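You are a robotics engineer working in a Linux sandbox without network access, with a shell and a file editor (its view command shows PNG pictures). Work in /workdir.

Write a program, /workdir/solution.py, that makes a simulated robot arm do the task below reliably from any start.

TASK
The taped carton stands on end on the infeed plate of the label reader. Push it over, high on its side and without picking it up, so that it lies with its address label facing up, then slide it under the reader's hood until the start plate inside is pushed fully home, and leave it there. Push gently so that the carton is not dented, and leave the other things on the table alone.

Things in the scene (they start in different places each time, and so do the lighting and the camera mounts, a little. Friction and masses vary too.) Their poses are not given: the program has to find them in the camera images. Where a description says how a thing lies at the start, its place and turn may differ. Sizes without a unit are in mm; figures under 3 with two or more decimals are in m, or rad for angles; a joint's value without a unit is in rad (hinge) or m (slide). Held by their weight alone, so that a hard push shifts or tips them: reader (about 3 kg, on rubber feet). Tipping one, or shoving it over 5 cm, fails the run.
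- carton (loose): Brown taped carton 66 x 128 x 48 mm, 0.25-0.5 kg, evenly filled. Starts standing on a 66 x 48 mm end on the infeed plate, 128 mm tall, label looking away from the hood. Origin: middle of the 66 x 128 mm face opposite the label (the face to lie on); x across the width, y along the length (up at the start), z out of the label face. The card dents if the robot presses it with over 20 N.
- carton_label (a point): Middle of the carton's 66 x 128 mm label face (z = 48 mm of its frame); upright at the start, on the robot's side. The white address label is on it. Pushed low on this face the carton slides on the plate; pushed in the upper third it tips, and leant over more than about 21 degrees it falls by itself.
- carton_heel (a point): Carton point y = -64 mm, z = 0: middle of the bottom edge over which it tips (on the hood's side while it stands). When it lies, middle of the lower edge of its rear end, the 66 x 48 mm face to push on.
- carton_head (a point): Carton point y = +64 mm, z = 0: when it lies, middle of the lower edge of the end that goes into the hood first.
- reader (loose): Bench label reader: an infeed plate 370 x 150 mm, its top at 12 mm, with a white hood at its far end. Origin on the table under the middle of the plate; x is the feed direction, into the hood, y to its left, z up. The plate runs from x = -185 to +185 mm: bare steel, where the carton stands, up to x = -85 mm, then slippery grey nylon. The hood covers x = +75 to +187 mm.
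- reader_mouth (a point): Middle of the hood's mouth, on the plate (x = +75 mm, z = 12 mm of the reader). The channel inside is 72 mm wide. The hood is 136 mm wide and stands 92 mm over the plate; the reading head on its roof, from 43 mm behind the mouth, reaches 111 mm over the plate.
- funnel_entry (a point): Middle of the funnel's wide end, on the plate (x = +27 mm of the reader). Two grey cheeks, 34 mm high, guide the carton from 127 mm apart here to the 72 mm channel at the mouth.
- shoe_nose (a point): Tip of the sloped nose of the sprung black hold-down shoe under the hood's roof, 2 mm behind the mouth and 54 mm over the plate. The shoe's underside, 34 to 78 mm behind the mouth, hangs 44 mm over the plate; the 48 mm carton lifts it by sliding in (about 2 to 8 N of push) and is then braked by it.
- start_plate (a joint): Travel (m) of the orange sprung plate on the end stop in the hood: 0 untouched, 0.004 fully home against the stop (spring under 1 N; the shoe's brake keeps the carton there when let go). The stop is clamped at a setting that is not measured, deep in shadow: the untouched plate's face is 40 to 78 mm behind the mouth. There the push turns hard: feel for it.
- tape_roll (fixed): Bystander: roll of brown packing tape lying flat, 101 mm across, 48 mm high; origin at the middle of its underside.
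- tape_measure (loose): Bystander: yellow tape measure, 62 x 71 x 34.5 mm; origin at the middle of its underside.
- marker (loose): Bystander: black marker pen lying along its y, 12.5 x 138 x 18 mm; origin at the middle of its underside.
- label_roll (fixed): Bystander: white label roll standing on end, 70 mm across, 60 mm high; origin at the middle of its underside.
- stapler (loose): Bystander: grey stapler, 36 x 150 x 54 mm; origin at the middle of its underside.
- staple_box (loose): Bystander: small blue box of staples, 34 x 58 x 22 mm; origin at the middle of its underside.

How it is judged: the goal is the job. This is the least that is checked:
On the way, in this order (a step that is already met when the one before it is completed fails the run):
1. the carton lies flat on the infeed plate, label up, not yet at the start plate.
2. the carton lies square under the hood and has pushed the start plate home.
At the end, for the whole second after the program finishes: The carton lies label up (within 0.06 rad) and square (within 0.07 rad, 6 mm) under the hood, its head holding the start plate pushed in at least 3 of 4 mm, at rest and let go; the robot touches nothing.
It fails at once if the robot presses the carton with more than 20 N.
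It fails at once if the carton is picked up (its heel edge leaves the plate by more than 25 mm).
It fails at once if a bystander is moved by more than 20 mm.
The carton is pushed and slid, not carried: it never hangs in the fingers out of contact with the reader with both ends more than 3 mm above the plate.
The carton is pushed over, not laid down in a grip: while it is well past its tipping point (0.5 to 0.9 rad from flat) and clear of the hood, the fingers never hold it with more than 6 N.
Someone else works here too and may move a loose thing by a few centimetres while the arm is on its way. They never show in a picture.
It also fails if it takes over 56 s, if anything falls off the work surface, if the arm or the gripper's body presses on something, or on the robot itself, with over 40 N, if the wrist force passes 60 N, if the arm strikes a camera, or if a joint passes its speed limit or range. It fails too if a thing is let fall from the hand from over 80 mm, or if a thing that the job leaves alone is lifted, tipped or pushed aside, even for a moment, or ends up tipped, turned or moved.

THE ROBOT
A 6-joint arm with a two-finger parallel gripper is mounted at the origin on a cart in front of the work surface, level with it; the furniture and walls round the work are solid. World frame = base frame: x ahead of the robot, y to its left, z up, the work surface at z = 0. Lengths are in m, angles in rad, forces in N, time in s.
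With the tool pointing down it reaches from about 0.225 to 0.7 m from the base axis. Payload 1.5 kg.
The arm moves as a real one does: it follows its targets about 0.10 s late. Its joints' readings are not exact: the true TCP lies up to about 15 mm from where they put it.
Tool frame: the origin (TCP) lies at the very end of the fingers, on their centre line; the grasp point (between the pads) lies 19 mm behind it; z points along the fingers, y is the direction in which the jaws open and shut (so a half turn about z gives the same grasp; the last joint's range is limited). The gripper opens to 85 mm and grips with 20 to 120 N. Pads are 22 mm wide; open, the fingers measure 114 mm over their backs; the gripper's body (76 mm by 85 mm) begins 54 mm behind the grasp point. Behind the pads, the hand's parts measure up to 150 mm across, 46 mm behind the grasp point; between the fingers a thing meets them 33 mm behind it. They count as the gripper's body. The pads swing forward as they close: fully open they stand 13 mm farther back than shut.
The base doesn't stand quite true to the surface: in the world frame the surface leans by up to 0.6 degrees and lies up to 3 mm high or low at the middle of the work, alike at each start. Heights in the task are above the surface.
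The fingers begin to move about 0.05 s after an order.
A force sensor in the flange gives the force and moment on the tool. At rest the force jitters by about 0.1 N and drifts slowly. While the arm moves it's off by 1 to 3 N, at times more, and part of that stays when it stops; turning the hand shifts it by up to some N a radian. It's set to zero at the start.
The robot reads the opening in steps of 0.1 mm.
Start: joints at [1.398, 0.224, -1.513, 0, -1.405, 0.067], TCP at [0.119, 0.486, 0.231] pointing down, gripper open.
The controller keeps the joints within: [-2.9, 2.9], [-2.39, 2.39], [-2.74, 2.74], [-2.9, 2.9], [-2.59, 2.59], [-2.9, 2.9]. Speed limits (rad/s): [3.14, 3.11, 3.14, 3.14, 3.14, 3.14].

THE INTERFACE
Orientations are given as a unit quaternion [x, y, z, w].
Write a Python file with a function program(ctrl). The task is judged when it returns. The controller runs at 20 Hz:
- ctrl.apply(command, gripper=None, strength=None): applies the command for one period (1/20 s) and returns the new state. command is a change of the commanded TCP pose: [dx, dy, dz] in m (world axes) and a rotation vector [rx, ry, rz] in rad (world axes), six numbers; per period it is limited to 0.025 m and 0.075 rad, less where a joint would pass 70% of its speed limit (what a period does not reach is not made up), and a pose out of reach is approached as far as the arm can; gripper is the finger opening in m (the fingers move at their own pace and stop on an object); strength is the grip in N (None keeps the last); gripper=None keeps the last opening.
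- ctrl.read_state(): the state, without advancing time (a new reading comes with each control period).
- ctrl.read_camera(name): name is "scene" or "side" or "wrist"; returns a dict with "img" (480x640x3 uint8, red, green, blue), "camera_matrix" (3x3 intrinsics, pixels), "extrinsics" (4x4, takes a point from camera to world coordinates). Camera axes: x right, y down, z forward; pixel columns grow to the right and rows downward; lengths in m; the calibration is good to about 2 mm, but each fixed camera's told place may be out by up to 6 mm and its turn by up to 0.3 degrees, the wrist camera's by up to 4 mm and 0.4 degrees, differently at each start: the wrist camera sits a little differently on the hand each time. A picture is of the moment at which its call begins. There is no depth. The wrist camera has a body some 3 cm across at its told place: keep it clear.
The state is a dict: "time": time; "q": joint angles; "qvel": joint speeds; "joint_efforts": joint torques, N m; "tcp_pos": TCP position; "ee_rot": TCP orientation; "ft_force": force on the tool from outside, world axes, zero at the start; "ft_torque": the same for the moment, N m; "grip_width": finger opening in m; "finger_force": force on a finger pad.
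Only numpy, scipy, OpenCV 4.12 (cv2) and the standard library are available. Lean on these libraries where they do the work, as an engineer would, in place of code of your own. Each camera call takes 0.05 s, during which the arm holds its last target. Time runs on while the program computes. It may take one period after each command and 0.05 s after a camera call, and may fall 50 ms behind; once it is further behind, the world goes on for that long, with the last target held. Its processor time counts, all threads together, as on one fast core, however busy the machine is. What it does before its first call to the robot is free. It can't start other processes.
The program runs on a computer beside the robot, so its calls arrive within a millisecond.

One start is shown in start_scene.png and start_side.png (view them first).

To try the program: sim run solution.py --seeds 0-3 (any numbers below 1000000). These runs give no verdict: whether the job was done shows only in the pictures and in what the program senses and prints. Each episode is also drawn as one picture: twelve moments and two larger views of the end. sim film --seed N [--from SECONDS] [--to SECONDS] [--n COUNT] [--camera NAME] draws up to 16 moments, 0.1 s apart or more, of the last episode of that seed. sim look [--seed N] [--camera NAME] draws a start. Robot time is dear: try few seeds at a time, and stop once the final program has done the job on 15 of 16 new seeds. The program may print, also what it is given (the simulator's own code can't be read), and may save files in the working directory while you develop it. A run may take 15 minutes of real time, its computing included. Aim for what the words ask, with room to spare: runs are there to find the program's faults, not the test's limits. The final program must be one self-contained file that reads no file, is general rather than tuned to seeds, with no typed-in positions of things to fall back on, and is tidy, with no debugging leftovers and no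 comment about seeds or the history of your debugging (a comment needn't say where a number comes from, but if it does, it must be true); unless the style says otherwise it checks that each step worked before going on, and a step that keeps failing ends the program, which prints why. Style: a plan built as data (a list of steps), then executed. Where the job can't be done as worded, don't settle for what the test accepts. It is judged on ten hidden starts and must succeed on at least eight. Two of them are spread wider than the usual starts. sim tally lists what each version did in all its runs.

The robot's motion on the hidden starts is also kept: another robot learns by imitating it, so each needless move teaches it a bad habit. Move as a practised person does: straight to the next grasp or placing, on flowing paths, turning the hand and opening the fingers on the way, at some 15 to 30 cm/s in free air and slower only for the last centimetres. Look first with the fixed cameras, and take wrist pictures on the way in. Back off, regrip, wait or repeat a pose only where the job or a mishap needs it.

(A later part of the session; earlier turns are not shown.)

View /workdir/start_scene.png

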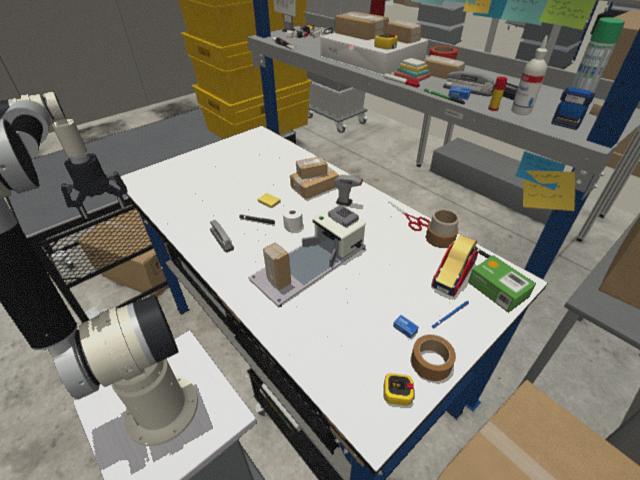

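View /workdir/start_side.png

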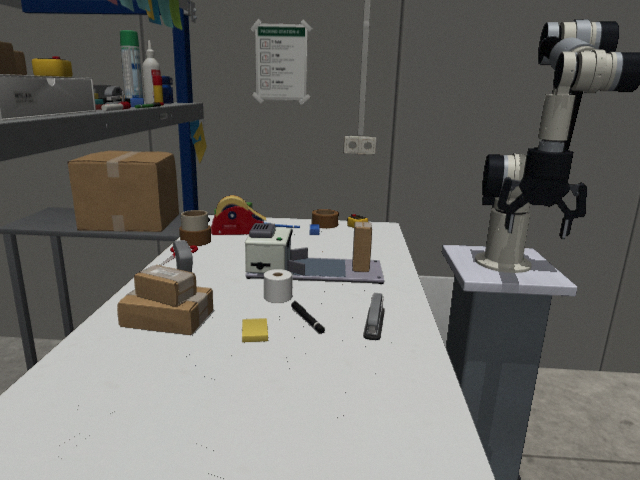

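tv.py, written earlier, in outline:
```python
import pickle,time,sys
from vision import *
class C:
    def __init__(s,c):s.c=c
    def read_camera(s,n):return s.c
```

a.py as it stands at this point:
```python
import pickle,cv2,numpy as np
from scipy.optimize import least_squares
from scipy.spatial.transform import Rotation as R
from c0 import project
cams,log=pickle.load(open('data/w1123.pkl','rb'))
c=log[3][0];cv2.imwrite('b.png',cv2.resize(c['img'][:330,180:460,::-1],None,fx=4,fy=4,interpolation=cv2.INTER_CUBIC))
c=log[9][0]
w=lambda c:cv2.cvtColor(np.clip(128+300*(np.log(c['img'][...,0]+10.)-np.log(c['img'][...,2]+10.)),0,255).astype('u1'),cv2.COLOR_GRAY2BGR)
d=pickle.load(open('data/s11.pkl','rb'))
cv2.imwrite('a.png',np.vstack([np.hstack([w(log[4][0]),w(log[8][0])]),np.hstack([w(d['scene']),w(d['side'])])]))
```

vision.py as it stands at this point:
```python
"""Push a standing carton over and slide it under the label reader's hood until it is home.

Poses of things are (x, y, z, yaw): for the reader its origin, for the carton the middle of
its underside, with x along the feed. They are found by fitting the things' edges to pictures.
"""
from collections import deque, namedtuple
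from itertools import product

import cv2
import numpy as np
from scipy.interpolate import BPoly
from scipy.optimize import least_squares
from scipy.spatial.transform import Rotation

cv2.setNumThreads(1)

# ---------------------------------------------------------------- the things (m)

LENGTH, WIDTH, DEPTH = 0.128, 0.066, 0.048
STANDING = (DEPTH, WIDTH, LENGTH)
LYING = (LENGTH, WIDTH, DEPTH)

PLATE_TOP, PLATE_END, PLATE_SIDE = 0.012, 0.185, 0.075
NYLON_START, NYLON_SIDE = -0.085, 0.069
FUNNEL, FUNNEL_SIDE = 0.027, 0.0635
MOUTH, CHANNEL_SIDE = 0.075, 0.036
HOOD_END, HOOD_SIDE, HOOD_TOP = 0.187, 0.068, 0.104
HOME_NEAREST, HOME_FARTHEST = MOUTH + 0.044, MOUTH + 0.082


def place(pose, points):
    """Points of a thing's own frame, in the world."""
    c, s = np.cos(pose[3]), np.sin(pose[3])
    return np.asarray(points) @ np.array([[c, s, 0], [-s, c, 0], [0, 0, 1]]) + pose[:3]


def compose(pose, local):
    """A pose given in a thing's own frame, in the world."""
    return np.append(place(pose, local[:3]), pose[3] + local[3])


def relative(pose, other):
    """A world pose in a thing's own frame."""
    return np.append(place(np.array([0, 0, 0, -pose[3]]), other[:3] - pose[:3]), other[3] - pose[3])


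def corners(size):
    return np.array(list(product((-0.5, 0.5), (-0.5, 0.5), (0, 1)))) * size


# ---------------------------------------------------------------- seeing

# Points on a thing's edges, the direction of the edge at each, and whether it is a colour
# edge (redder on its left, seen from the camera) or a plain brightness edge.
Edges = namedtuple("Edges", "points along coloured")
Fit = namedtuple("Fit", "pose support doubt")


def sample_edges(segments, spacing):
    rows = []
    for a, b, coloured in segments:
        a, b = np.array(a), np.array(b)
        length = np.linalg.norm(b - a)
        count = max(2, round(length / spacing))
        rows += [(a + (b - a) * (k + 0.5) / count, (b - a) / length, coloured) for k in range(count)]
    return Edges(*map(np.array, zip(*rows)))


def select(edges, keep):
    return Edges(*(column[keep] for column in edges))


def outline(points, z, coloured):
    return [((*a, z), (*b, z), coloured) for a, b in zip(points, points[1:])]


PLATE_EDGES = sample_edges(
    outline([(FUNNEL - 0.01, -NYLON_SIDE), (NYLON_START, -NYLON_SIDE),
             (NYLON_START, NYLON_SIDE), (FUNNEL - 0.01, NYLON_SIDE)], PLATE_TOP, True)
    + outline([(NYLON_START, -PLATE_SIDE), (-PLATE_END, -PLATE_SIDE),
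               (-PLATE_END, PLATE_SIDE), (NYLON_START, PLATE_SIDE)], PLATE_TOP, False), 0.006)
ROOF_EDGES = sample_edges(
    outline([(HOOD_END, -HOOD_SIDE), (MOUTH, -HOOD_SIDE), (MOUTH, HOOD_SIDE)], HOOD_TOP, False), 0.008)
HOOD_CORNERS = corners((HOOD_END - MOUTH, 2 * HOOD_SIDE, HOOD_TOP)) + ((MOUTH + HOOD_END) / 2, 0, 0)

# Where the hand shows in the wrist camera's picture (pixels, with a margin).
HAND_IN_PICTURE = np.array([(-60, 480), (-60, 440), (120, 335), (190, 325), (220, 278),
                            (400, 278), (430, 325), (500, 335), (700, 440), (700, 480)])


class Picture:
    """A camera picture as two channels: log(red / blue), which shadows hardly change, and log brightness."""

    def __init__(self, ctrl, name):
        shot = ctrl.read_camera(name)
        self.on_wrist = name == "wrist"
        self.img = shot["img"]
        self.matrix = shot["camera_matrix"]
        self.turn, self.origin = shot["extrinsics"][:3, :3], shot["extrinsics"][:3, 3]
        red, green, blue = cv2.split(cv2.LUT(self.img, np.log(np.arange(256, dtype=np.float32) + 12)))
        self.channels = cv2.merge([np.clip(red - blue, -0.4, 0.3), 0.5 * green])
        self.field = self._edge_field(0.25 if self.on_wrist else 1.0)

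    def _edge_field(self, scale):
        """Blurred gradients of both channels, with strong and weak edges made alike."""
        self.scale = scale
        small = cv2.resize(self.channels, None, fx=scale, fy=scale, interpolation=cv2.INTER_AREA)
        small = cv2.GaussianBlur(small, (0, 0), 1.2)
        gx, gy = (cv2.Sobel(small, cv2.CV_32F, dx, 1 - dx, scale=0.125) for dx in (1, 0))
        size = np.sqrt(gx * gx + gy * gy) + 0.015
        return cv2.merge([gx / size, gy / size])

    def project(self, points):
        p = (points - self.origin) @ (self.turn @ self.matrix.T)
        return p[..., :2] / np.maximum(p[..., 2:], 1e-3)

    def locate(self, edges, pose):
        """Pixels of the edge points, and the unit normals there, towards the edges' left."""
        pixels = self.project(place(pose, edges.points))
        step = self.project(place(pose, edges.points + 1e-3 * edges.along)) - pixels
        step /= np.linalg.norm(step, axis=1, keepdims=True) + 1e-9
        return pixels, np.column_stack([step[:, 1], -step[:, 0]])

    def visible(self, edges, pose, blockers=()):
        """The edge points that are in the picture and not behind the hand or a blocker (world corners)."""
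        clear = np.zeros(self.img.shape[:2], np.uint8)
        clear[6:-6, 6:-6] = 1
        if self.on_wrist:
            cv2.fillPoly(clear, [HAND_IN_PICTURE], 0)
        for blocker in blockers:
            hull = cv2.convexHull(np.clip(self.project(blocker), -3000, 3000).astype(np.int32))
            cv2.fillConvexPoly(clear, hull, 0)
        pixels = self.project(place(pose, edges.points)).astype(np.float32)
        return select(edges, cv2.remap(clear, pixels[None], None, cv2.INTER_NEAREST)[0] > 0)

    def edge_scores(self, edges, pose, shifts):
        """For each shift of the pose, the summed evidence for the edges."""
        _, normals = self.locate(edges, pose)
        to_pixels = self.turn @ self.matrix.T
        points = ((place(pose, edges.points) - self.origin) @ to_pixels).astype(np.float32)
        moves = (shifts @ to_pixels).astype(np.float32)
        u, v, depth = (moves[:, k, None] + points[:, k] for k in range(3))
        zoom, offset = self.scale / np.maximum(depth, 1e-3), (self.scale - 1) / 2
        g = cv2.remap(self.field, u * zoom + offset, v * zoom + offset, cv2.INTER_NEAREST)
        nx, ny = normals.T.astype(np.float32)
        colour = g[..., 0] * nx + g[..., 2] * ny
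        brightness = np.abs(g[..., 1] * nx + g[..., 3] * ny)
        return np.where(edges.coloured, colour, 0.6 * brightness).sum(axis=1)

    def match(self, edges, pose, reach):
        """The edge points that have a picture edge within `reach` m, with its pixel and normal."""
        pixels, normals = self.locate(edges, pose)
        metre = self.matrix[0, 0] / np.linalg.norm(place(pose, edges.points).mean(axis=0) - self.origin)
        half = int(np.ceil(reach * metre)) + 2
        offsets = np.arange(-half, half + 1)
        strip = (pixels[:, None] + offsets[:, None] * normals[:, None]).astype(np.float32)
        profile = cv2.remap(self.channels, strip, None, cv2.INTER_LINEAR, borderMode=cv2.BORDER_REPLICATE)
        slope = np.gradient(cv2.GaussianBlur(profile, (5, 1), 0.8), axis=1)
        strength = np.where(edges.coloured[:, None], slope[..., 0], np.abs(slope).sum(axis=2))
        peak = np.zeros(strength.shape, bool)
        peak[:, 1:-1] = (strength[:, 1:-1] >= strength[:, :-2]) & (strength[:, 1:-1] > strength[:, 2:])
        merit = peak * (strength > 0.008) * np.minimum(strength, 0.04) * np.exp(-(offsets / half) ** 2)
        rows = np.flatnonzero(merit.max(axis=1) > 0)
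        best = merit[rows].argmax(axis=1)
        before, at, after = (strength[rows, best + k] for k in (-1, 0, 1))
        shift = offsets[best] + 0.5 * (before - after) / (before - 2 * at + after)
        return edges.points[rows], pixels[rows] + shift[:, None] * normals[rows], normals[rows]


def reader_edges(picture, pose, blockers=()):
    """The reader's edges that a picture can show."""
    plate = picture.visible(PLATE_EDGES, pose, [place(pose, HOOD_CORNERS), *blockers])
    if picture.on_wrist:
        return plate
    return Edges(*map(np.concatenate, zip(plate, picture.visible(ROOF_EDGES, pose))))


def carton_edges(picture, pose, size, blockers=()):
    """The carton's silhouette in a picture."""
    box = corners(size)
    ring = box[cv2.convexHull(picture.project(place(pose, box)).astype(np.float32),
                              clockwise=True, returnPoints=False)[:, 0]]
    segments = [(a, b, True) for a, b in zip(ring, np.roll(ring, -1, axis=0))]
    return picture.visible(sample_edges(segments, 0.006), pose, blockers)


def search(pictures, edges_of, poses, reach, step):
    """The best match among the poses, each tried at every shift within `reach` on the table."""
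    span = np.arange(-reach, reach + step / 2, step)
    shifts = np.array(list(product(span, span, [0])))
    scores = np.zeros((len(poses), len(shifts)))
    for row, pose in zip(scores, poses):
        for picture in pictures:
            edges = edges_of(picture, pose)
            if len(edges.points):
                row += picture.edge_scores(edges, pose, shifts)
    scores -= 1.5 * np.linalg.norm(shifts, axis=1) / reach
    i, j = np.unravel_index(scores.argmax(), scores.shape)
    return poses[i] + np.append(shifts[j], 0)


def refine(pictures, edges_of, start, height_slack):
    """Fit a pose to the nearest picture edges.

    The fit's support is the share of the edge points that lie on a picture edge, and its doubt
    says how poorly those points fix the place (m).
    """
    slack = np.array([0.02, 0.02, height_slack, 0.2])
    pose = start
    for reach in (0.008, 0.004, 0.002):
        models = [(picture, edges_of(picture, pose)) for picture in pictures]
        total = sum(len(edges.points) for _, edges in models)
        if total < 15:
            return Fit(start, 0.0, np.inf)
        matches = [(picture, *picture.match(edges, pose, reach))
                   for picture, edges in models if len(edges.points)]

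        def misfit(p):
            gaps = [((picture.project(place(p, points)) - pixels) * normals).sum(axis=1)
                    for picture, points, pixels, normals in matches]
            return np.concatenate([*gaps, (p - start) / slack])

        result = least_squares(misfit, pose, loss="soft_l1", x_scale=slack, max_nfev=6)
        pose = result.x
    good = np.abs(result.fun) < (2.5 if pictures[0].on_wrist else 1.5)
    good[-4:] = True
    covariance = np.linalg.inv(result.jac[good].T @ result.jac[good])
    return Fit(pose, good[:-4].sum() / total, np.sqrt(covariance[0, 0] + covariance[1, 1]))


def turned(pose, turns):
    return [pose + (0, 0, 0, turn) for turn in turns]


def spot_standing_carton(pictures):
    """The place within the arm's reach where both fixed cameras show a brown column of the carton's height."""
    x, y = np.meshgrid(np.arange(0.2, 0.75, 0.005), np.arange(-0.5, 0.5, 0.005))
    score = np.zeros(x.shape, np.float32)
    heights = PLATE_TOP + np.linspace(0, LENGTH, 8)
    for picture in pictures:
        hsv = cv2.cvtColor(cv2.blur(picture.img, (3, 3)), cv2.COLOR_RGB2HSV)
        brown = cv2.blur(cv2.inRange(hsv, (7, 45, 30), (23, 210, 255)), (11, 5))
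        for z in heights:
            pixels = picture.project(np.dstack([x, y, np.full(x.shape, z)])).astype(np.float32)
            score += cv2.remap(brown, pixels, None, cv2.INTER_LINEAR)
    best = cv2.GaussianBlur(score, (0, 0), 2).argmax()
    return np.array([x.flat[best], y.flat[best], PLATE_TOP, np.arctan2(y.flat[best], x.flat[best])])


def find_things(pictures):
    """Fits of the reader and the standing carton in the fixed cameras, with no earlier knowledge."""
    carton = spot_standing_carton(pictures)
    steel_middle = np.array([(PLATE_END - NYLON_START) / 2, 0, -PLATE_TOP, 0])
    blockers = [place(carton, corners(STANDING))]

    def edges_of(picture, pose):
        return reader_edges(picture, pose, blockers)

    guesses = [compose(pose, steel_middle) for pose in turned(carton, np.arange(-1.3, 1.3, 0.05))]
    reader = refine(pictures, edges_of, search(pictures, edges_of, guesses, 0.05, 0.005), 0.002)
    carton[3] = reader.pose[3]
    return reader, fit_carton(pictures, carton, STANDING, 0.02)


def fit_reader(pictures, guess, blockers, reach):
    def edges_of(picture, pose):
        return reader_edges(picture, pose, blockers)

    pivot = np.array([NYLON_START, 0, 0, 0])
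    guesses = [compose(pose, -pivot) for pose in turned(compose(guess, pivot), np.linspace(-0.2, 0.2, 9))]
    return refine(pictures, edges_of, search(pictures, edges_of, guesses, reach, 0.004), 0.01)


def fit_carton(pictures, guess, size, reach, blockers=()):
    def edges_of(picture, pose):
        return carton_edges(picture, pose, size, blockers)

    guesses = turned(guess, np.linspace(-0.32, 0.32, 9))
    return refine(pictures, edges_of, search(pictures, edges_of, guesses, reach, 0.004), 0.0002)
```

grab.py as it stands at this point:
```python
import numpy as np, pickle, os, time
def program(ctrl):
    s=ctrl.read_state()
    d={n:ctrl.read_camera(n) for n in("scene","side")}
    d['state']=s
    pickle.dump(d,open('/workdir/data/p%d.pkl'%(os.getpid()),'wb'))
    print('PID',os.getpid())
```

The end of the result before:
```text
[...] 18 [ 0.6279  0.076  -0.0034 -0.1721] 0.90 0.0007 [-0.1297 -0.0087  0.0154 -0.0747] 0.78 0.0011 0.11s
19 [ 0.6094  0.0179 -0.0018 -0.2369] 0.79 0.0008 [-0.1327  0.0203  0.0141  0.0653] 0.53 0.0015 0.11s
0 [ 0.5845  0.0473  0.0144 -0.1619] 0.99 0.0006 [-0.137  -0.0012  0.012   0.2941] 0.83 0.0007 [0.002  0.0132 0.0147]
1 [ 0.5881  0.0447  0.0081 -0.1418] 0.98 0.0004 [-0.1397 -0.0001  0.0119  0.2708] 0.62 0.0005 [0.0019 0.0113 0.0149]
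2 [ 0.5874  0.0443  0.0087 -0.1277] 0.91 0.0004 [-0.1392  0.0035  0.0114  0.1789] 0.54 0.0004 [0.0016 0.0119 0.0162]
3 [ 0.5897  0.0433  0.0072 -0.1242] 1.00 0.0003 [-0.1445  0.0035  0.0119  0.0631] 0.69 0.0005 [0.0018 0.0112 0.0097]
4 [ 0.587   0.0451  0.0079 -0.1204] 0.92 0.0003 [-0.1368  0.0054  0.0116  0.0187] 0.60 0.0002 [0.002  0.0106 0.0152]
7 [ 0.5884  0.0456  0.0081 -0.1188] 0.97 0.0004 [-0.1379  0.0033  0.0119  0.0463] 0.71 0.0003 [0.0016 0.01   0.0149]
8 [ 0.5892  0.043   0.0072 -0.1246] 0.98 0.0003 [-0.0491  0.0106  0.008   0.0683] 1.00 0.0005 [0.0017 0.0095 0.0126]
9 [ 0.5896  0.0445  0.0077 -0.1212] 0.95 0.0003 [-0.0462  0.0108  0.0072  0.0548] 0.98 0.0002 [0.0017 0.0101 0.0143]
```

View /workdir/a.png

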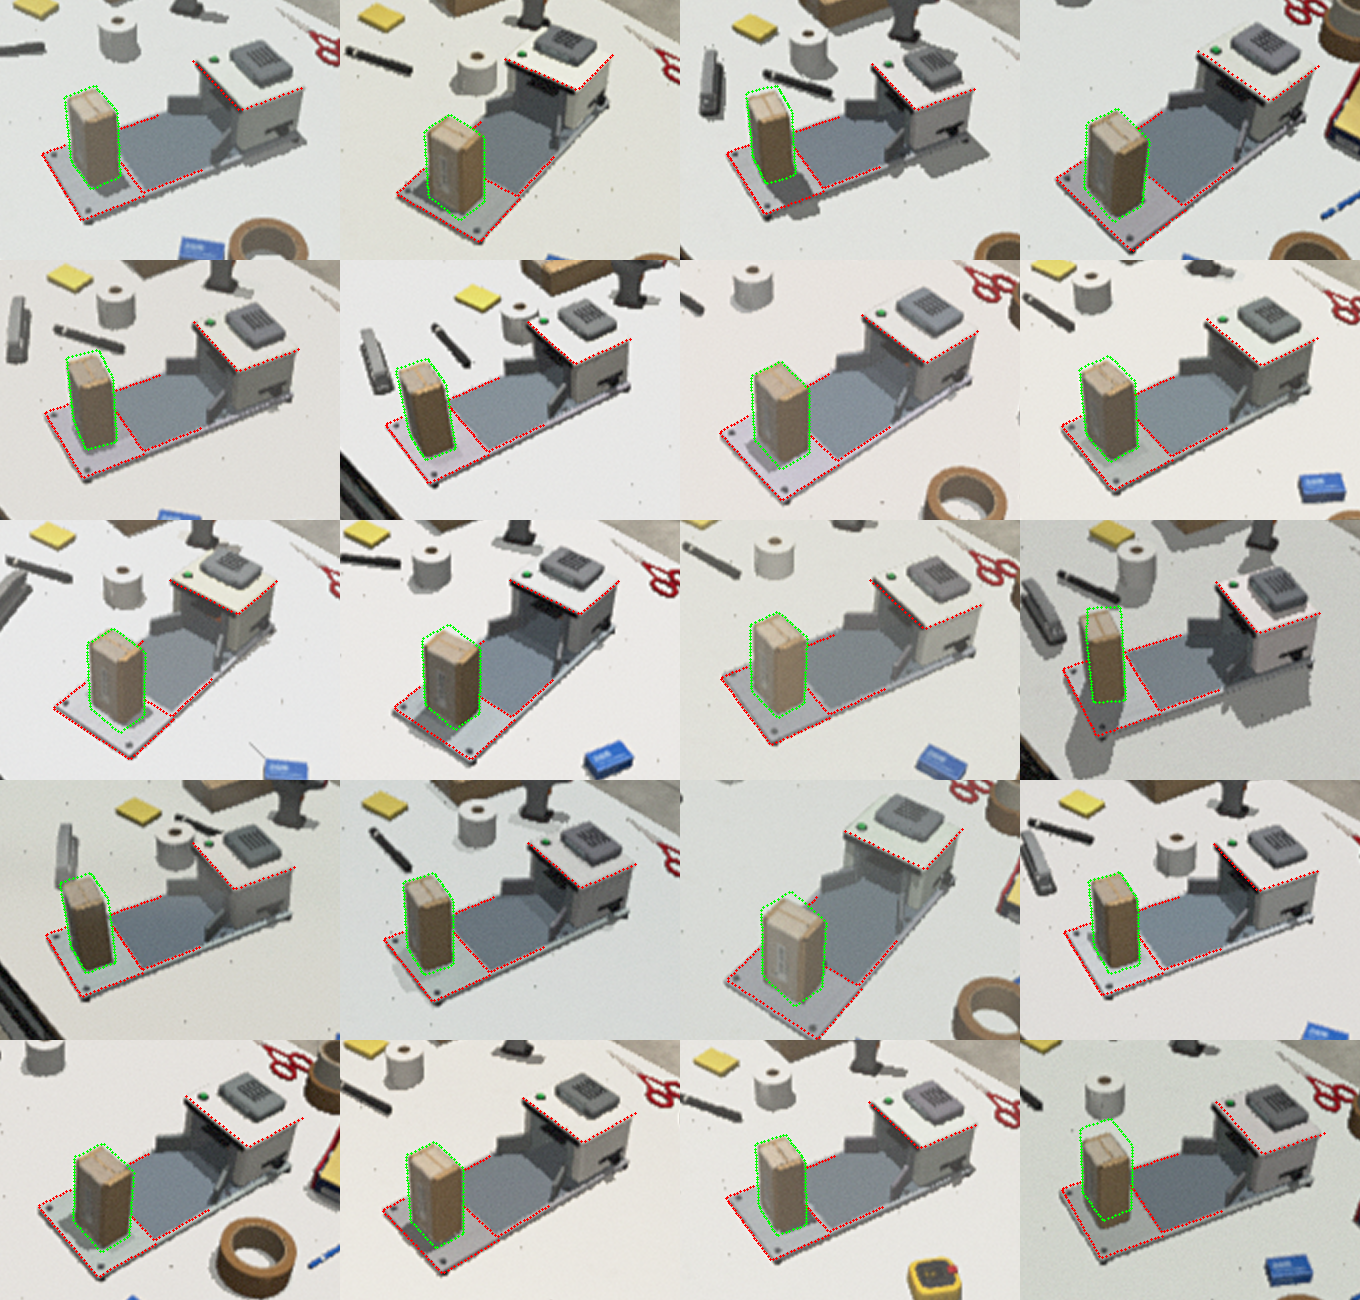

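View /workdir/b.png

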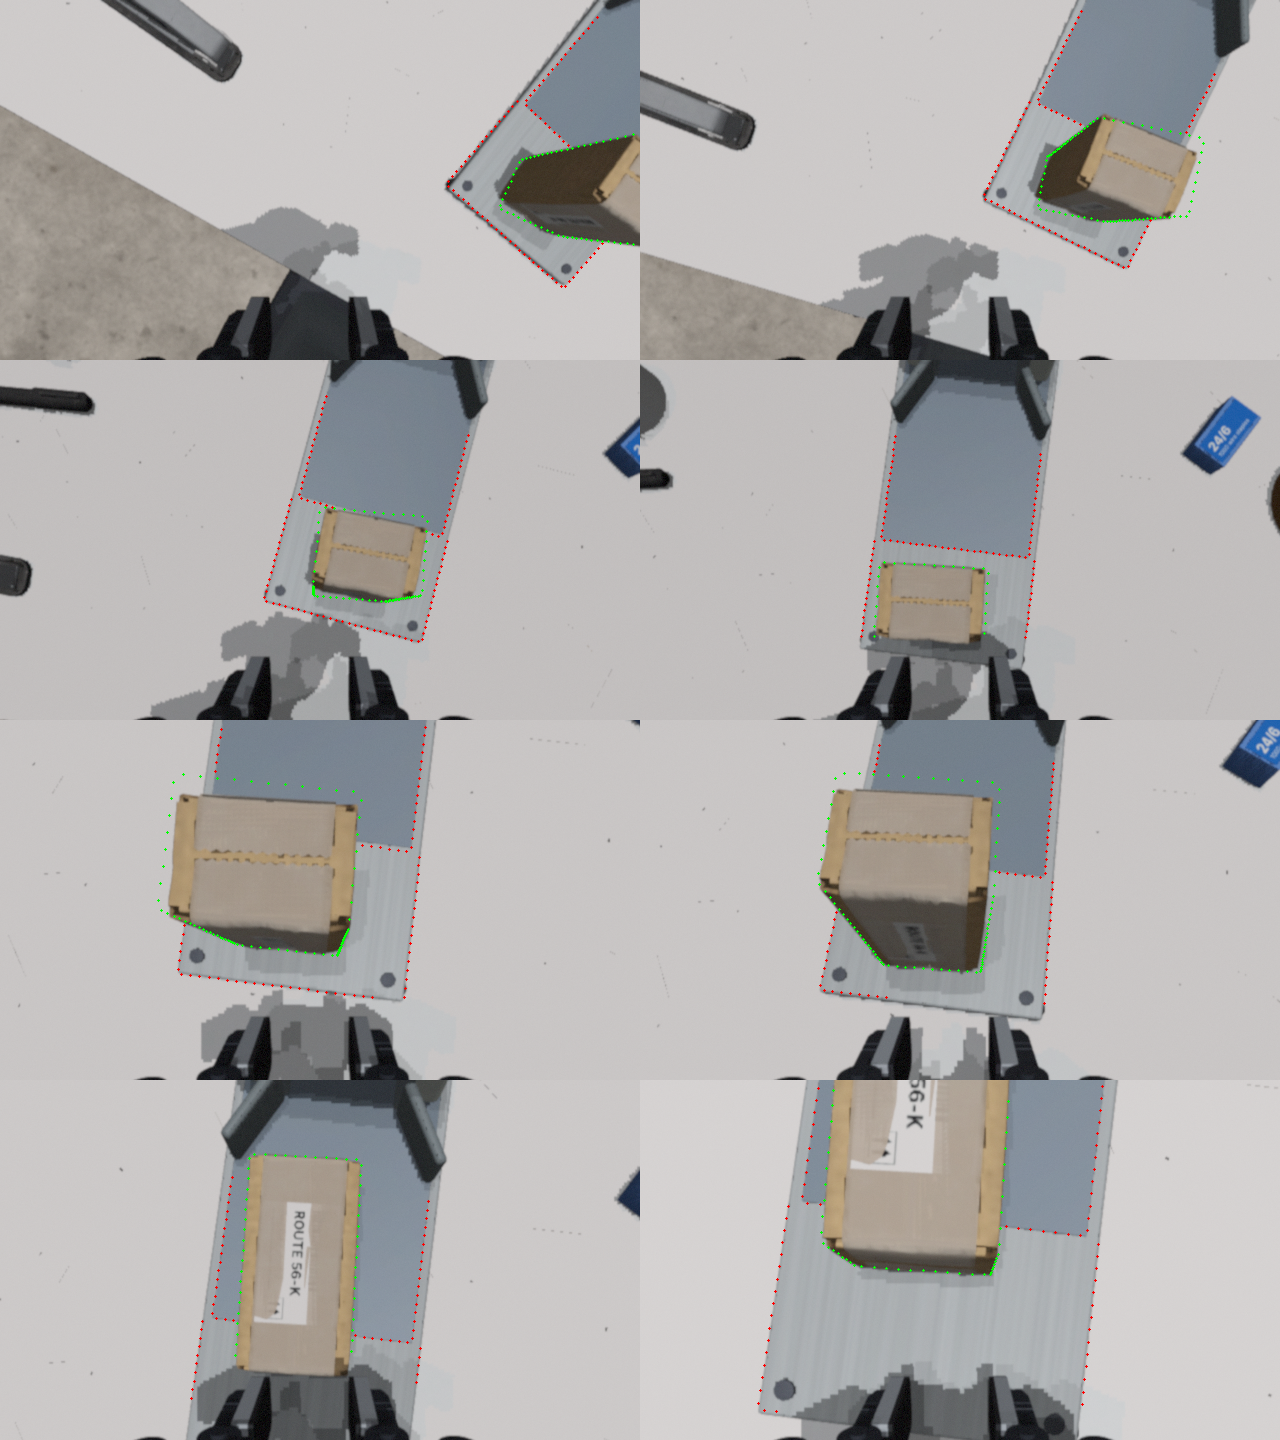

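```bash
cd /workdir; cat > cal.py <<'E'
from tv import *
import vision
cams,log=pickle.load(open('data/w1123.pkl','rb'))
r0=np.array([0.5884,0.0446,0.006,-0.122])
for k in(2,3,4,7,8,9):
    size=np.array(STANDING if k<8 else LYING)
    c0=compose(r0,np.array([-.138,.005,.012,.06] if k<8 else [-.047,.01,.012,.06]))
    p=Picture(C(log[k][0]),'wrist')
    r=fit_reader([p],r0,[place(c0,corners(size))],.01).pose
    e=reader_edges(p,r,[place(c0,corners(size+.004))])
    pts,px,n=p.match(e,r,.002)
    def f(x):
        q=pts.copy();m=np.abs(np.abs(q[:,1])-NYLON_SIDE)<1e-6;q[m,1]=np.sign(q[m,1])*x[4]
        m=np.abs(q[:,0]-NYLON_START)<1e-6;q[m,0]=x[5]
        return ((p.project(place(x[:4],q))-px)*n).sum(1)
    x=least_squares(f,np.r_[r,NYLON_SIDE,NYLON_START],loss='cauchy').x;print(k,x,np.median(abs(f(x))))
    c=c0.copy();c[2]=x[2]+.012;s=size.copy()
    for reach in(.006,.004,.003,.002):
        pts,px,n=p.match(carton_edges(p,c,s),c,reach)
        g=lambda y:np.r_[((p.project(place(np.r_[y[:2],c[2],y[2]],pts/s*y[3:]))-px)*n).sum(1),(y[3:]-size)/.002]
        y=least_squares(g,np.r_[c[:2],c[3],s],loss='soft_l1').x;md=np.median(abs(g(y)));c=np.r_[y[:2],c[2],y[2]];s=y[3:]
    print('    ',relative(x[:4],c),s,md)
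E
python3 cal.py
```

```text
2 [ 0.5866  0.0444  0.0089 -0.1277  0.0683 -0.0819] 0.12801392888093602
     [-0.1385  0.0039  0.012   0.0576] [0.0424 0.0633 0.1268] 0.34700109220511843
3 [-5.4615  0.7986  0.0073 -0.1241  0.069   6.0131] 0.09307880656797352
     [5.9553 0.0038 0.012  0.058 ] [0.0448 0.0636 0.1272] 0.14479193579022784
4 [ 0.5867  0.0448  0.008  -0.1231  0.0686 -0.0822] 0.1753319099088496
     [-0.1389  0.0042  0.012   0.0576] [0.043  0.0633 0.1265] 0.5022054736636176
7 [ 0.5877  0.0453  0.0082 -0.1217  0.0686 -0.0831] 0.16072403723441556
     [-0.1396  0.0046  0.012   0.0554] [0.0427 0.0641 0.125 ] 0.310775983331676
8 [-4.0562  0.6248  0.0072 -0.1246  0.069   4.5966] 0.11337973433728621
     [4.6308 0.0102 0.012  0.0667] [0.128  0.0642 0.0476] 0.13626385570019459
9 [ 0.5875  0.0447  0.0075 -0.1219  0.0691 -0.0827] 0.20057335590920333
     [-0.045   0.0101  0.012   0.0578] [0.128  0.0637 0.0478] 0.47466583217114533
```

```bash
cd /workdir; python3 - <<'E'
s=open('vision.py').read()
s=s.replace("""STANDING = (DEPTH, WIDTH, LENGTH)
LYING = (LENGTH, WIDTH, DEPTH)
""","""STANDING = (0.044, 0.0635, 0.126)  # the carton's outline in pictures: its edges are bevelled
LYING = (0.127, 0.0635, 0.047)
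""").replace("-0.085, 0.069","-0.083, 0.069").replace("0.004), 0.0002)","0.004), 1e-5)")
s=s.replace("from scipy.interpolate import BPoly","from scipy.interpolate import CubicHermiteSpline")
s=s.replace('''def sample_edges(segments, spacing):
    rows = []
    for a, b, coloured in segments:
        a, b = np.array(a), np.array(b)
        length = np.linalg.norm(b - a)
        count = max(2, round(length / spacing))
        rows += [(a + (b - a) * (k + 0.5) / count, (b - a) / length, coloured) for k in range(count)]
    return Edges(*map(np.array, zip(*rows)))
''','''def sample_edges(path, counts, coloured):
    """Edges along a path of 3-D points, with the given number of samples on each leg."""
    path = np.asarray(path)
    legs = np.diff(path, axis=0)
    points = np.concatenate([start + np.outer((np.arange(n) + 0.5) / n, leg)
                             for start, leg, n in zip(path, legs, counts)])
    along = np.repeat(legs / np.linalg.norm(legs, axis=1, keepdims=True), counts, axis=0)
    return Edges(points, along, np.full(len(points), coloured))


def join(*models):
    return Edges(*map(np.concatenate, zip(*models)))
''')
a=s.index("def outline(");b=s.index("HOOD_CORNERS =")
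s=s[:a]+'''def three_sides(front, rear, side, z):
    return [(front, -side, z), (rear, -side, z), (rear, side, z), (front, side, z)]


PLATE_EDGES = join(
    sample_edges(three_sides(FUNNEL - 0.01, NYLON_START, NYLON_SIDE, PLATE_TOP), (16, 30, 16), True),
    sample_edges(three_sides(NYLON_START, -PLATE_END, PLATE_SIDE, PLATE_TOP), (16, 25, 16), False))
ROOF_EDGES = sample_edges(three_sides(HOOD_END, MOUTH, HOOD_SIDE, HOOD_TOP), (12, 16, 12), False)
'''+s[b:]
s=s.replace("Edges(*map(np.concatenate, zip(plate, picture.visible(ROOF_EDGES, pose))))","join(plate, picture.visible(ROOF_EDGES, pose))")
a=s.index("    ring = box[");b=s.index("def search(")
s=s[:a]+'''    pixels = picture.project(place(pose, box)).astype(np.float32)
    ring = cv2.convexHull(pixels, clockwise=True, returnPoints=False)[:, 0]
    ring = np.append(ring, ring[0])
    lengths = np.linalg.norm(np.diff(pixels[ring], axis=0), axis=1)
    counts = np.ceil(70 * lengths / lengths.sum()).astype(int)
    return picture.visible(sample_edges(box[ring], counts, True), pose, blockers)


'''+s[b:]
s=s.replace("    carton[3] = reader.pose[3]\n","    carton[2:] = reader.pose[2] + PLATE_TOP, reader.pose[3]\n")
open('vision.py','w').write(s)
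E
OMP_NUM_THREADS=1 python3 tv.py
cat > motion.py <<'E'


# ---------------------------------------------------------------- moving

PERIOD = 0.05
TILT = 0.26         # the fingers lean forward, which keeps the hand and its camera back from the hood
OPENING = 0.036     # two fingertips this far apart push the carton without letting it swing
PAD_HALF = 0.011
LOOK_INTERVAL = 0.25


def hand_rotation(hand):
    return Rotation.from_euler("xyz", [np.pi, -hand[4], hand[3]])


def tcp_of(hand):
    return hand[:3] - hand_rotation(hand).apply([PAD_HALF, 0, 0])


def hand_at(pose, x, z):
    """The hand square to a pose, with its nose at (x, 0, z) of the pose's frame."""
    return np.append(compose(pose, np.array([x, 0, z, 0])), TILT)


def heading(pose, forward, up=0.0):
    """A hand velocity along a pose's x axis and upward."""
    return np.array([forward * np.cos(pose[3]), forward * np.sin(pose[3]), up, 0, 0])


class Arm:
    """Moves the hand, (x, y, z, yaw, tilt) of its nose: the front edge of the fingertips."""

    def __init__(self, ctrl):
        self.ctrl = ctrl
        self.state = ctrl.read_state()
        self.tcp = np.array(self.state["tcp_pos"])
        self.rotation = Rotation.from_quat(self.state["ee_rot"])
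        ahead = self.rotation.apply([1, 0, 0])
        self.hand = np.append(self.nose, [np.arctan2(ahead[1], ahead[0]), np.arcsin(ahead[2])])
        self.velocity = np.zeros(5)
        self.forces = deque([np.zeros(3)], maxlen=6)
        self.force_zero = np.zeros(3)
        self.owed = 0.0

    @property
    def time(self):
        return self.state["time"]

    @property
    def nose(self):
        """Where the joints' readings put the nose."""
        return self.state["tcp_pos"] + Rotation.from_quat(self.state["ee_rot"]).apply([PAD_HALF, 0, 0])

    @property
    def force(self):
        return self.forces[-1] - self.force_zero

    def zero_force(self):
        self.force_zero = np.median(self.forces, axis=0)

    def send(self, hand, velocity):
        """Command a hand pose for one period, within the controller's step limits."""
        self.hand, self.velocity = hand, velocity
        move = tcp_of(hand) - self.tcp
        turn = (hand_rotation(hand) * self.rotation.inv()).as_rotvec()
        move *= min(1, 0.024 / (np.linalg.norm(move) + 1e-12))
        turn *= min(1, 0.072 / (np.linalg.norm(turn) + 1e-12))
        self.tcp = self.tcp + move
        self.rotation = Rotation.from_rotvec(turn) * self.rotation
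        self.state = self.ctrl.apply(np.append(move, turn), gripper=OPENING, strength=20)
        self.forces.append(np.array(self.state["ft_force"]))

    def hold(self, duration):
        for _ in range(round(duration / PERIOD)):
            self.send(self.hand, np.zeros(5))

    def glide(self, goal, duration, look=None, stop=None):
        """Move on a cubic curve to goal() -> (hand, velocity), which may change on the way.

        look() is called at intervals; the period that it takes is made up in the steps before
        and after it. Returns False if stop() cut the move short.
        """
        left, next_look = duration, self.time
        end, end_velocity = goal()
        while left > 1e-6:
            looking = look is not None and self.time >= next_look - 1e-6
            curve = CubicHermiteSpline([0, left], [self.hand, end], [self.velocity, end_velocity])
            step = PERIOD + self.owed + looking * PERIOD / 2
            on_curve = min(step, left)
            self.send(curve(on_curve) + (step - on_curve) * end_velocity, curve(on_curve, 1))
            left, self.owed = left - step, looking * PERIOD / 2
            if stop is not None and stop():
                return False
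            if looking:
                look()
                next_look = self.time + LOOK_INTERVAL
                before = end
                end, end_velocity = goal()
                jump = np.linalg.norm((end - before) * (1, 1, 1, 0.1, 0))
                if jump > 0.003:
                    left = max(left, np.sqrt(12 * jump))
        return True


# ---------------------------------------------------------------- the job

STANDOFF = 0.045        # from the standing carton's face to where the push sets in
TIP_HEIGHT = 0.108
TIP_STROKE = 0.052      # the carton balances after some 40 mm
TIP_SPEED = 0.08
FEED_HEIGHT = 0.022
FEED_SPEED = 0.07
CREEP_SPEED = 0.010
STILL = np.zeros(5)


def trusted(fit):
    return fit.support > 0.7 and fit.doubt < 0.002


class Job:
    """What is known of the things, and the actions. An action returns what went wrong, or None."""

    def __init__(self, ctrl):
        self.ctrl = ctrl
        self.arm = Arm(ctrl)
        self.reader = self.carton = None
        self.size = STANDING
        self.seen_at = -np.inf

    def look(self):
        """Update both poses from a wrist picture, if it shows them well."""
        if np.linalg.norm(self.arm.nose[:2] - self.carton[:2]) > 0.2:
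            return
        pictures = [Picture(self.ctrl, "wrist")]
        reader = fit_reader(pictures, self.reader, [place(self.carton, corners(self.size))], 0.056)
        if reader.support < 0.5:
            return
        guess = compose(reader.pose, relative(self.reader, self.carton))
        carton = fit_carton(pictures, guess, self.size, 0.048, [place(reader.pose, HOOD_CORNERS)])
        self.dbg(pictures[0], reader, carton)
        if trusted(reader) and trusted(carton):
            self.reader, self.carton, self.seen_at = reader.pose, carton.pose, self.arm.time

    def just_seen(self):
        return self.arm.time - self.seen_at < 0.4

    def survey(self):
        reader, carton = find_things([Picture(self.ctrl, name) for name in ("scene", "side")])
        self.dbg(None, reader, carton)
        if reader.support < 0.55 or carton.support < 0.4:
            return "the fixed cameras do not show the carton standing on the reader"
        self.reader, self.carton, self.size = reader.pose, carton.pose, STANDING
        self.carton[3] = self.reader[3]

    def reach(self):
        def goal():
            return hand_at(self.carton, -DEPTH / 2 - STANDOFF, TIP_HEIGHT), heading(self.carton, TIP_SPEED)

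        distance = np.linalg.norm(goal()[0][:3] - self.arm.hand[:3])
        self.arm.glide(goal, 0.6 + distance / 0.25, look=self.look)
        if not self.just_seen():
            return "the wrist camera does not show the standing carton"

    def tip(self):
        arm, standing = self.arm, self.carton
        face = -DEPTH / 2
        arm.glide(lambda: (hand_at(standing, face, TIP_HEIGHT), heading(standing, TIP_SPEED, 0.02)),
                  STANDOFF / TIP_SPEED)
        arm.glide(lambda: (hand_at(standing, face + TIP_STROKE, TIP_HEIGHT + 0.012), STILL),
                  1.4 * TIP_STROKE / TIP_SPEED)
        self.carton, self.size = compose(standing, np.array([(DEPTH + LENGTH) / 2, 0, 0, 0])), LYING
        arm.glide(lambda: (hand_at(self.carton, -LENGTH / 2 - 0.025, 0.095), heading(standing, -0.03, -0.08)), 0.55)
        self.look()
        if not self.just_seen():
            return "the carton does not lie flat on the plate"

    def get_behind(self):
        def goal():
            return hand_at(self.carton, -LENGTH / 2 - 0.014, FEED_HEIGHT), heading(self.carton, 0.05)

        self.arm.glide(goal, 0.9, look=self.look)

    def push(self):
        return -self.arm.force @ heading(self.reader, 1)[:3]

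    def head(self):
        return relative(self.reader, np.append(self.arm.nose, 0))[0] + LENGTH

    def feed(self):
        arm = self.arm
        arm.zero_force()

        def leg(hand, velocity):
            speed = (np.linalg.norm(arm.velocity[:3]) + np.linalg.norm(velocity[:3])) / 2
            return arm.glide(lambda: (hand, velocity), np.linalg.norm(hand[:3] - arm.hand[:3]) / speed,
                             stop=lambda: self.push() > 12)

        def on_line(head, speed):
            return hand_at(self.reader, head - LENGTH, PLATE_TOP + FEED_HEIGHT), heading(self.reader, speed)

        ok = (leg(hand_at(self.carton, -LENGTH / 2, FEED_HEIGHT), heading(self.carton, 0.05))
              and leg(*on_line(MOUTH + 0.005, FEED_SPEED))
              and leg(*on_line(HOME_NEAREST - 0.008, CREEP_SPEED)))
        if not ok:
            return "jam"

    def press_home(self):
        arm = self.arm
        v = heading(self.reader, CREEP_SPEED)
        while self.push() < 12 and self.head() < HOME_FARTHEST + 0.01:
            arm.send(arm.hand + v * PERIOD, v)
        arm.hold(0.4)

    def let_go(self):
        arm = self.arm
        back = arm.hand + heading(self.reader, -0.02)
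        away = arm.hand + heading(self.reader, -0.05, 0.07)
        arm.glide(lambda: (back, heading(self.reader, -0.08, 0.02)), 0.5)
        arm.glide(lambda: (away, STILL), 0.8)
        arm.hold(0.1)
        self.carton = compose(self.reader, np.array([MOUTH + 0.06 - LENGTH / 2, 0, PLATE_TOP, 0]))
        self.look()


def program(ctrl):
    job = Job(ctrl)
    for act in (job.survey, job.reach, job.tip, job.get_behind, job.feed, job.press_home, job.let_go):
        problem = act()
        print(act.__name__, round(job.arm.time, 2), problem)
        if problem:
            return
E
cat > dbg.py <<'E'

import pickle, os
np.set_printoptions(precision=4,suppress=True,linewidth=200)
_LOG={'s':[],'p':[]}
def _dbg(self,p,r,c):
    print('  t%.2f'%self.arm.time,r.pose,'%.2f %.4f'%r[1:],relative(r.pose,c.pose),'%.2f %.4f'%c[1:])
    if p: _LOG['p'].append((self.arm.time,dict(img=p.img,camera_matrix=p.matrix,extrinsics=np.block([[p.turn,p.origin[:,None]],[np.zeros((1,3)),1]])),r.pose,c.pose,self.size))
Job.dbg=_dbg
_program=program
_init=Job.__init__
def _i(self,c): _init(self,c);_LOG['job']=self
Job.__init__=_i
class _W:
    def __init__(s,c): s.c=c;s.read_state=c.read_state;s.read_camera=c.read_camera
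    def apply(s,*a,**k):
        st=s.c.apply(*a,**k);j=_LOG['job'];_LOG['s'].append((st,j.arm.hand.copy(),j.reader,j.arm.force_zero));return st
def program(ctrl):
    try:_program(_W(ctrl))
    finally:
        _LOG.pop('job');pickle.dump(_LOG,open('/workdir/data/p%d.pkl'%os.getpid(),'wb'));print('PID',os.getpid())
E
cat > run.sh <<'E'
cat ${2:-solution.py} dbg.py > dev.py; sim run dev.py --seeds $1 > log; cat log
grep -E "^seed [0-9]+:|PID" log | awk '/^seed/{gsub(":","",$2);s=$2} /PID/{print "mv data/p"$NF".pkl data/r"s".pkl"}' | sh
E
cat vision.py motion.py > solution.py; sh run.sh 0-1
```

```text
0 [ 0.591   0.0472 -0.0056 -0.2556] 0.90 0.0007 [-0.1256  0.005   0.012   0.1462] 0.92 0.0009 0.13s
1 [0.6104 0.0772 0.0008 0.2329] 0.95 0.0007 [-0.1398 -0.0002  0.012  -0.05  ] 0.89 0.0009 0.15s
2 [ 0.5852  0.131  -0.0038 -0.2139] 0.79 0.0008 [-0.1298  0.0089  0.012  -0.1111] 0.95 0.0010 0.14s
3 [ 0.58   -0.0832  0.0046  0.0525] 0.95 0.0006 [-0.1428  0.0034  0.012  -0.1255] 0.95 0.0007 0.12s
4 [ 0.5764  0.1115 -0.0025 -0.2297] 0.83 0.0007 [-0.131   0.0018  0.012  -0.0392] 0.83 0.0010 0.11s
5 [ 0.5197  0.2134 -0.001  -0.1122] 0.98 0.0006 [-0.1418 -0.0009  0.012  -0.0992] 0.97 0.0011 0.12s
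6 [ 0.5827 -0.0051  0.001  -0.0609] 0.92 0.0006 [-0.124   0.0003  0.012  -0.0464] 0.93 0.0010 0.13s
7 [ 0.581   0.0393 -0.0004 -0.1492] 0.94 0.0007 [-0.1377  0.0066  0.012   0.0767] 0.95 0.0009 0.12s
8 [0.5889 0.0773 0.0046 0.1594] 0.93 0.0007 [-0.1293 -0.0012  0.012  -0.1336] 0.76 0.0011 0.12s
9 [ 0.6173  0.0676 -0.0076  0.1365] 0.95 0.0006 [-0.1336  0.0048  0.012  -0.0677] 0.95 0.0008 0.13s
10 [ 0.6108  0.0235 -0.0046 -0.1674] 0.89 0.0007 [-0.132  -0.0038  0.012   0.0512] 0.92 0.0010 0.12s
11 [ 0.5366  0.1161  0.0015 -0.2422] 0.81 0.0007 [-0.1316  0.0106  0.012  -0.424 ] 0.66 0.0012 0.12s
12 [ 0.5202  0.1962 -0.001  -0.1632] 0.94 0.0006 [-0.1361 -0.0025  0.012  -0.0679] 0.94 0.0011 0.12s
13 [ 0.6191  0.0931  0.0018 -0.1262] 0.98 0.0007 [-0.1394  0.0108  0.012   0.0042] 0.79 0.0010 0.13s
14 [ 0.5777 -0.0577 -0.0016  0.186 ] 0.91 0.0007 [-0.1339  0.0033  0.012  -0.1269] 0.94 0.0007 0.13s
15 [ 0.5892  0.1036 -0.0027 -0.2413] 0.90 0.0007 [-0.1303 -0.0069  0.012   0.0863] 0.90 0.0010 0.13s
16 [ 0.5948 -0.0539  0.0028 -0.0882] 0.93 0.0006 [-0.133  -0.0099  0.012   0.0175] 0.93 0.0008 0.12s
17 [ 0.599   0.033   0.0047 -0.0518] 0.92 0.0007 [-0.1384  0.0019  0.012   0.0971] 0.93 0.0008 0.12s
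18 [ 0.6281  0.0753 -0.0041 -0.1759] 0.90 0.0007 [-0.1265 -0.0033  0.012   0.0756] 0.85 0.0009 0.12s
19 [ 0.6078  0.0177 -0.0017 -0.2505] 0.76 0.0008 [-0.1349  0.0075  0.012   0.1492] 0.59 0.0016 0.12s
0 [ 0.5853  0.046   0.0104 -0.1574] 0.99 0.0006 [-0.1369  0.001   0.012   0.1326] 1.00 0.0005 [0.0024 0.013  0.0133]
1 [ 0.5868  0.045   0.0084 -0.1404] 0.98 0.0004 [-0.1389  0.0026  0.012   0.0928] 0.94 0.0002 [0.0024 0.0133 0.0143]
2 [ 0.5871  0.0444  0.0084 -0.1269] 0.99 0.0003 [-0.1393  0.004   0.012   0.064 ] 0.97 0.0002 [0.0036 0.0133 0.0123]
3 [ 0.5876  0.0435  0.0072 -0.1246] 1.00 0.0003 [-0.1405  0.0042  0.012   0.0708] 0.90 0.0002 [0.0022 0.0128 0.0113]
4 [ 0.587   0.0451  0.008  -0.1198] 0.97 0.0003 [-0.1394  0.0043  0.012   0.0507] 0.93 0.0001 [0.0025 0.0136 0.0132]
7 [ 0.5878  0.0455  0.0077 -0.1206] 0.97 0.0003 [-0.1403  0.0042  0.012   0.0524] 0.92 0.0002 [0.0025 0.0127 0.0122]
8 [ 0.5872  0.0432  0.0072 -0.1248] 1.00 0.0002 [-0.0481  0.0104  0.012   0.0666] 1.00 0.0002 [0.0022 0.0106 0.0108]
9 [ 0.5878  0.0446  0.0076 -0.1222] 1.00 0.0002 [-0.0459  0.0104  0.012   0.0628] 1.00 0.0003 [0.0022 0.0114 0.0096]
seed 0: ran (15.32 s, 0.07 s of it while the program computed)
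  peaks (forces smoothed over 0.04 s; joint_speed as a share of its limit): {'wrist_N': 22.54, 'joint_speed': 0.26}
  printed:
      t0.00 [ 0.591   0.0472 -0.0056 -0.2556] 0.90 0.0007 [-0.1256  0.005   0.012   0.1462] 0.92 0.0009
    survey 0.0 None
      t2.02 [ 0.5937  0.0453  0.0022 -0.2349] 0.94 0.0005 [-0.1268  0.005   0.012   0.0255] 0.87 0.0004
      t2.32 [ 0.5939  0.0461  0.0078 -0.2333] 0.94 0.0003 [-0.1284  0.0032  0.012   0.0428] 0.92 0.0003
      t2.62 [ 0.5944  0.0463  0.0083 -0.226 ] 1.00 0.0003 [-0.13    0.0031  0.012   0.0361] 0.89 0.0001
    reach 2.62 None
      t4.72 [ 0.5949  0.044   0.0071 -0.2309] 1.00 0.0002 [-0.0387  0.0089  0.012   0.0469] 1.00 0.0003
    tip 4.72 None
      t4.82 [ 0.5949  0.0441  0.0072 -0.2301] 1.00 0.0002 [-0.0381  0.0089  0.012   0.0475] 1.00 0.0003
      t5.12 [ 0.5949  0.0441  0.0073 -0.2305] 1.00 0.0002 [-0.038   0.0089  0.012   0.0465] 1.00 0.0002
      t5.42 [ 0.5947  0.0439  0.0073 -0.2305] 1.00 0.0002 [-0.0382  0.009   0.012   0.0451] 1.00 0.0002
    get_behind 5.67 None
    feed 7.67 None
    press_home 12.57 None
      t13.97 [ 0.5914  0.0431  0.0067 -0.2298] 1.00 0.0200 [0.0906 0.0017 0.012  0.0001] 1.00 0.0006
    let_go 13.97 None
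    PID 1270
seed 1: ran (15.27 s, 0.07 s of it while the program computed)
  peaks (forces smoothed over 0.04 s; joint_speed as a share of its limit): {'wrist_N': 21.41, 'joint_speed': 0.38}
  printed:
      t0.00 [0.6104 0.0772 0.0008 0.2329] 0.95 0.0007 [-0.1398 -0.0002  0.012  -0.05  ] 0.89 0.0009
    survey 0.0 None
      t2.02 [0.6092 0.087  0.011  0.2393] 0.98 0.0008 [-0.1349 -0.0035  0.012  -0.0286] 1.00 0.0003
      t2.33 [0.6108 0.0843 0.0079 0.2408] 1.00 0.0005 [-0.1364 -0.0005  0.012   0.0038] 0.97 0.0003
      t2.62 [0.6121 0.0827 0.0081 0.2339] 0.94 0.0004 [-0.1373 -0.0005  0.012  -0.0279] 0.98 0.0002
    reach 2.88 None
      t4.97 [0.6137 0.0827 0.007  0.2354] 1.00 0.0002 [-0.0426 -0.0028  0.012  -0.026 ] 1.00 0.0003
    tip 4.97 None
      t5.08 [0.6137 0.0828 0.0071 0.2357] 1.00 0.0002 [-0.0423 -0.0028  0.012  -0.026 ] 1.00 0.0003
      t5.38 [0.6137 0.0828 0.0073 0.2357] 1.00 0.0002 [-0.0422 -0.0028  0.012  -0.0256] 1.00 0.0003
      t5.67 [0.6136 0.0829 0.0073 0.2361] 1.00 0.0002 [-0.0424 -0.0028  0.012  -0.0245] 1.00 0.0003
    get_behind 5.92 None
    feed 7.97 None
    press_home 12.53 None
      t13.93 [0.6138 0.0818 0.0067 0.2334] 1.00 0.0200 [0.0843 0.0025 0.012  0.0005] 0.96 0.0005
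    let_go 13.93 None
    PID 1271
seed 0 drawn, picture: /workdir/pics/film_25_0.png
seed 1 drawn, picture: /workdir/pics/film_25_1.png
2 run
```

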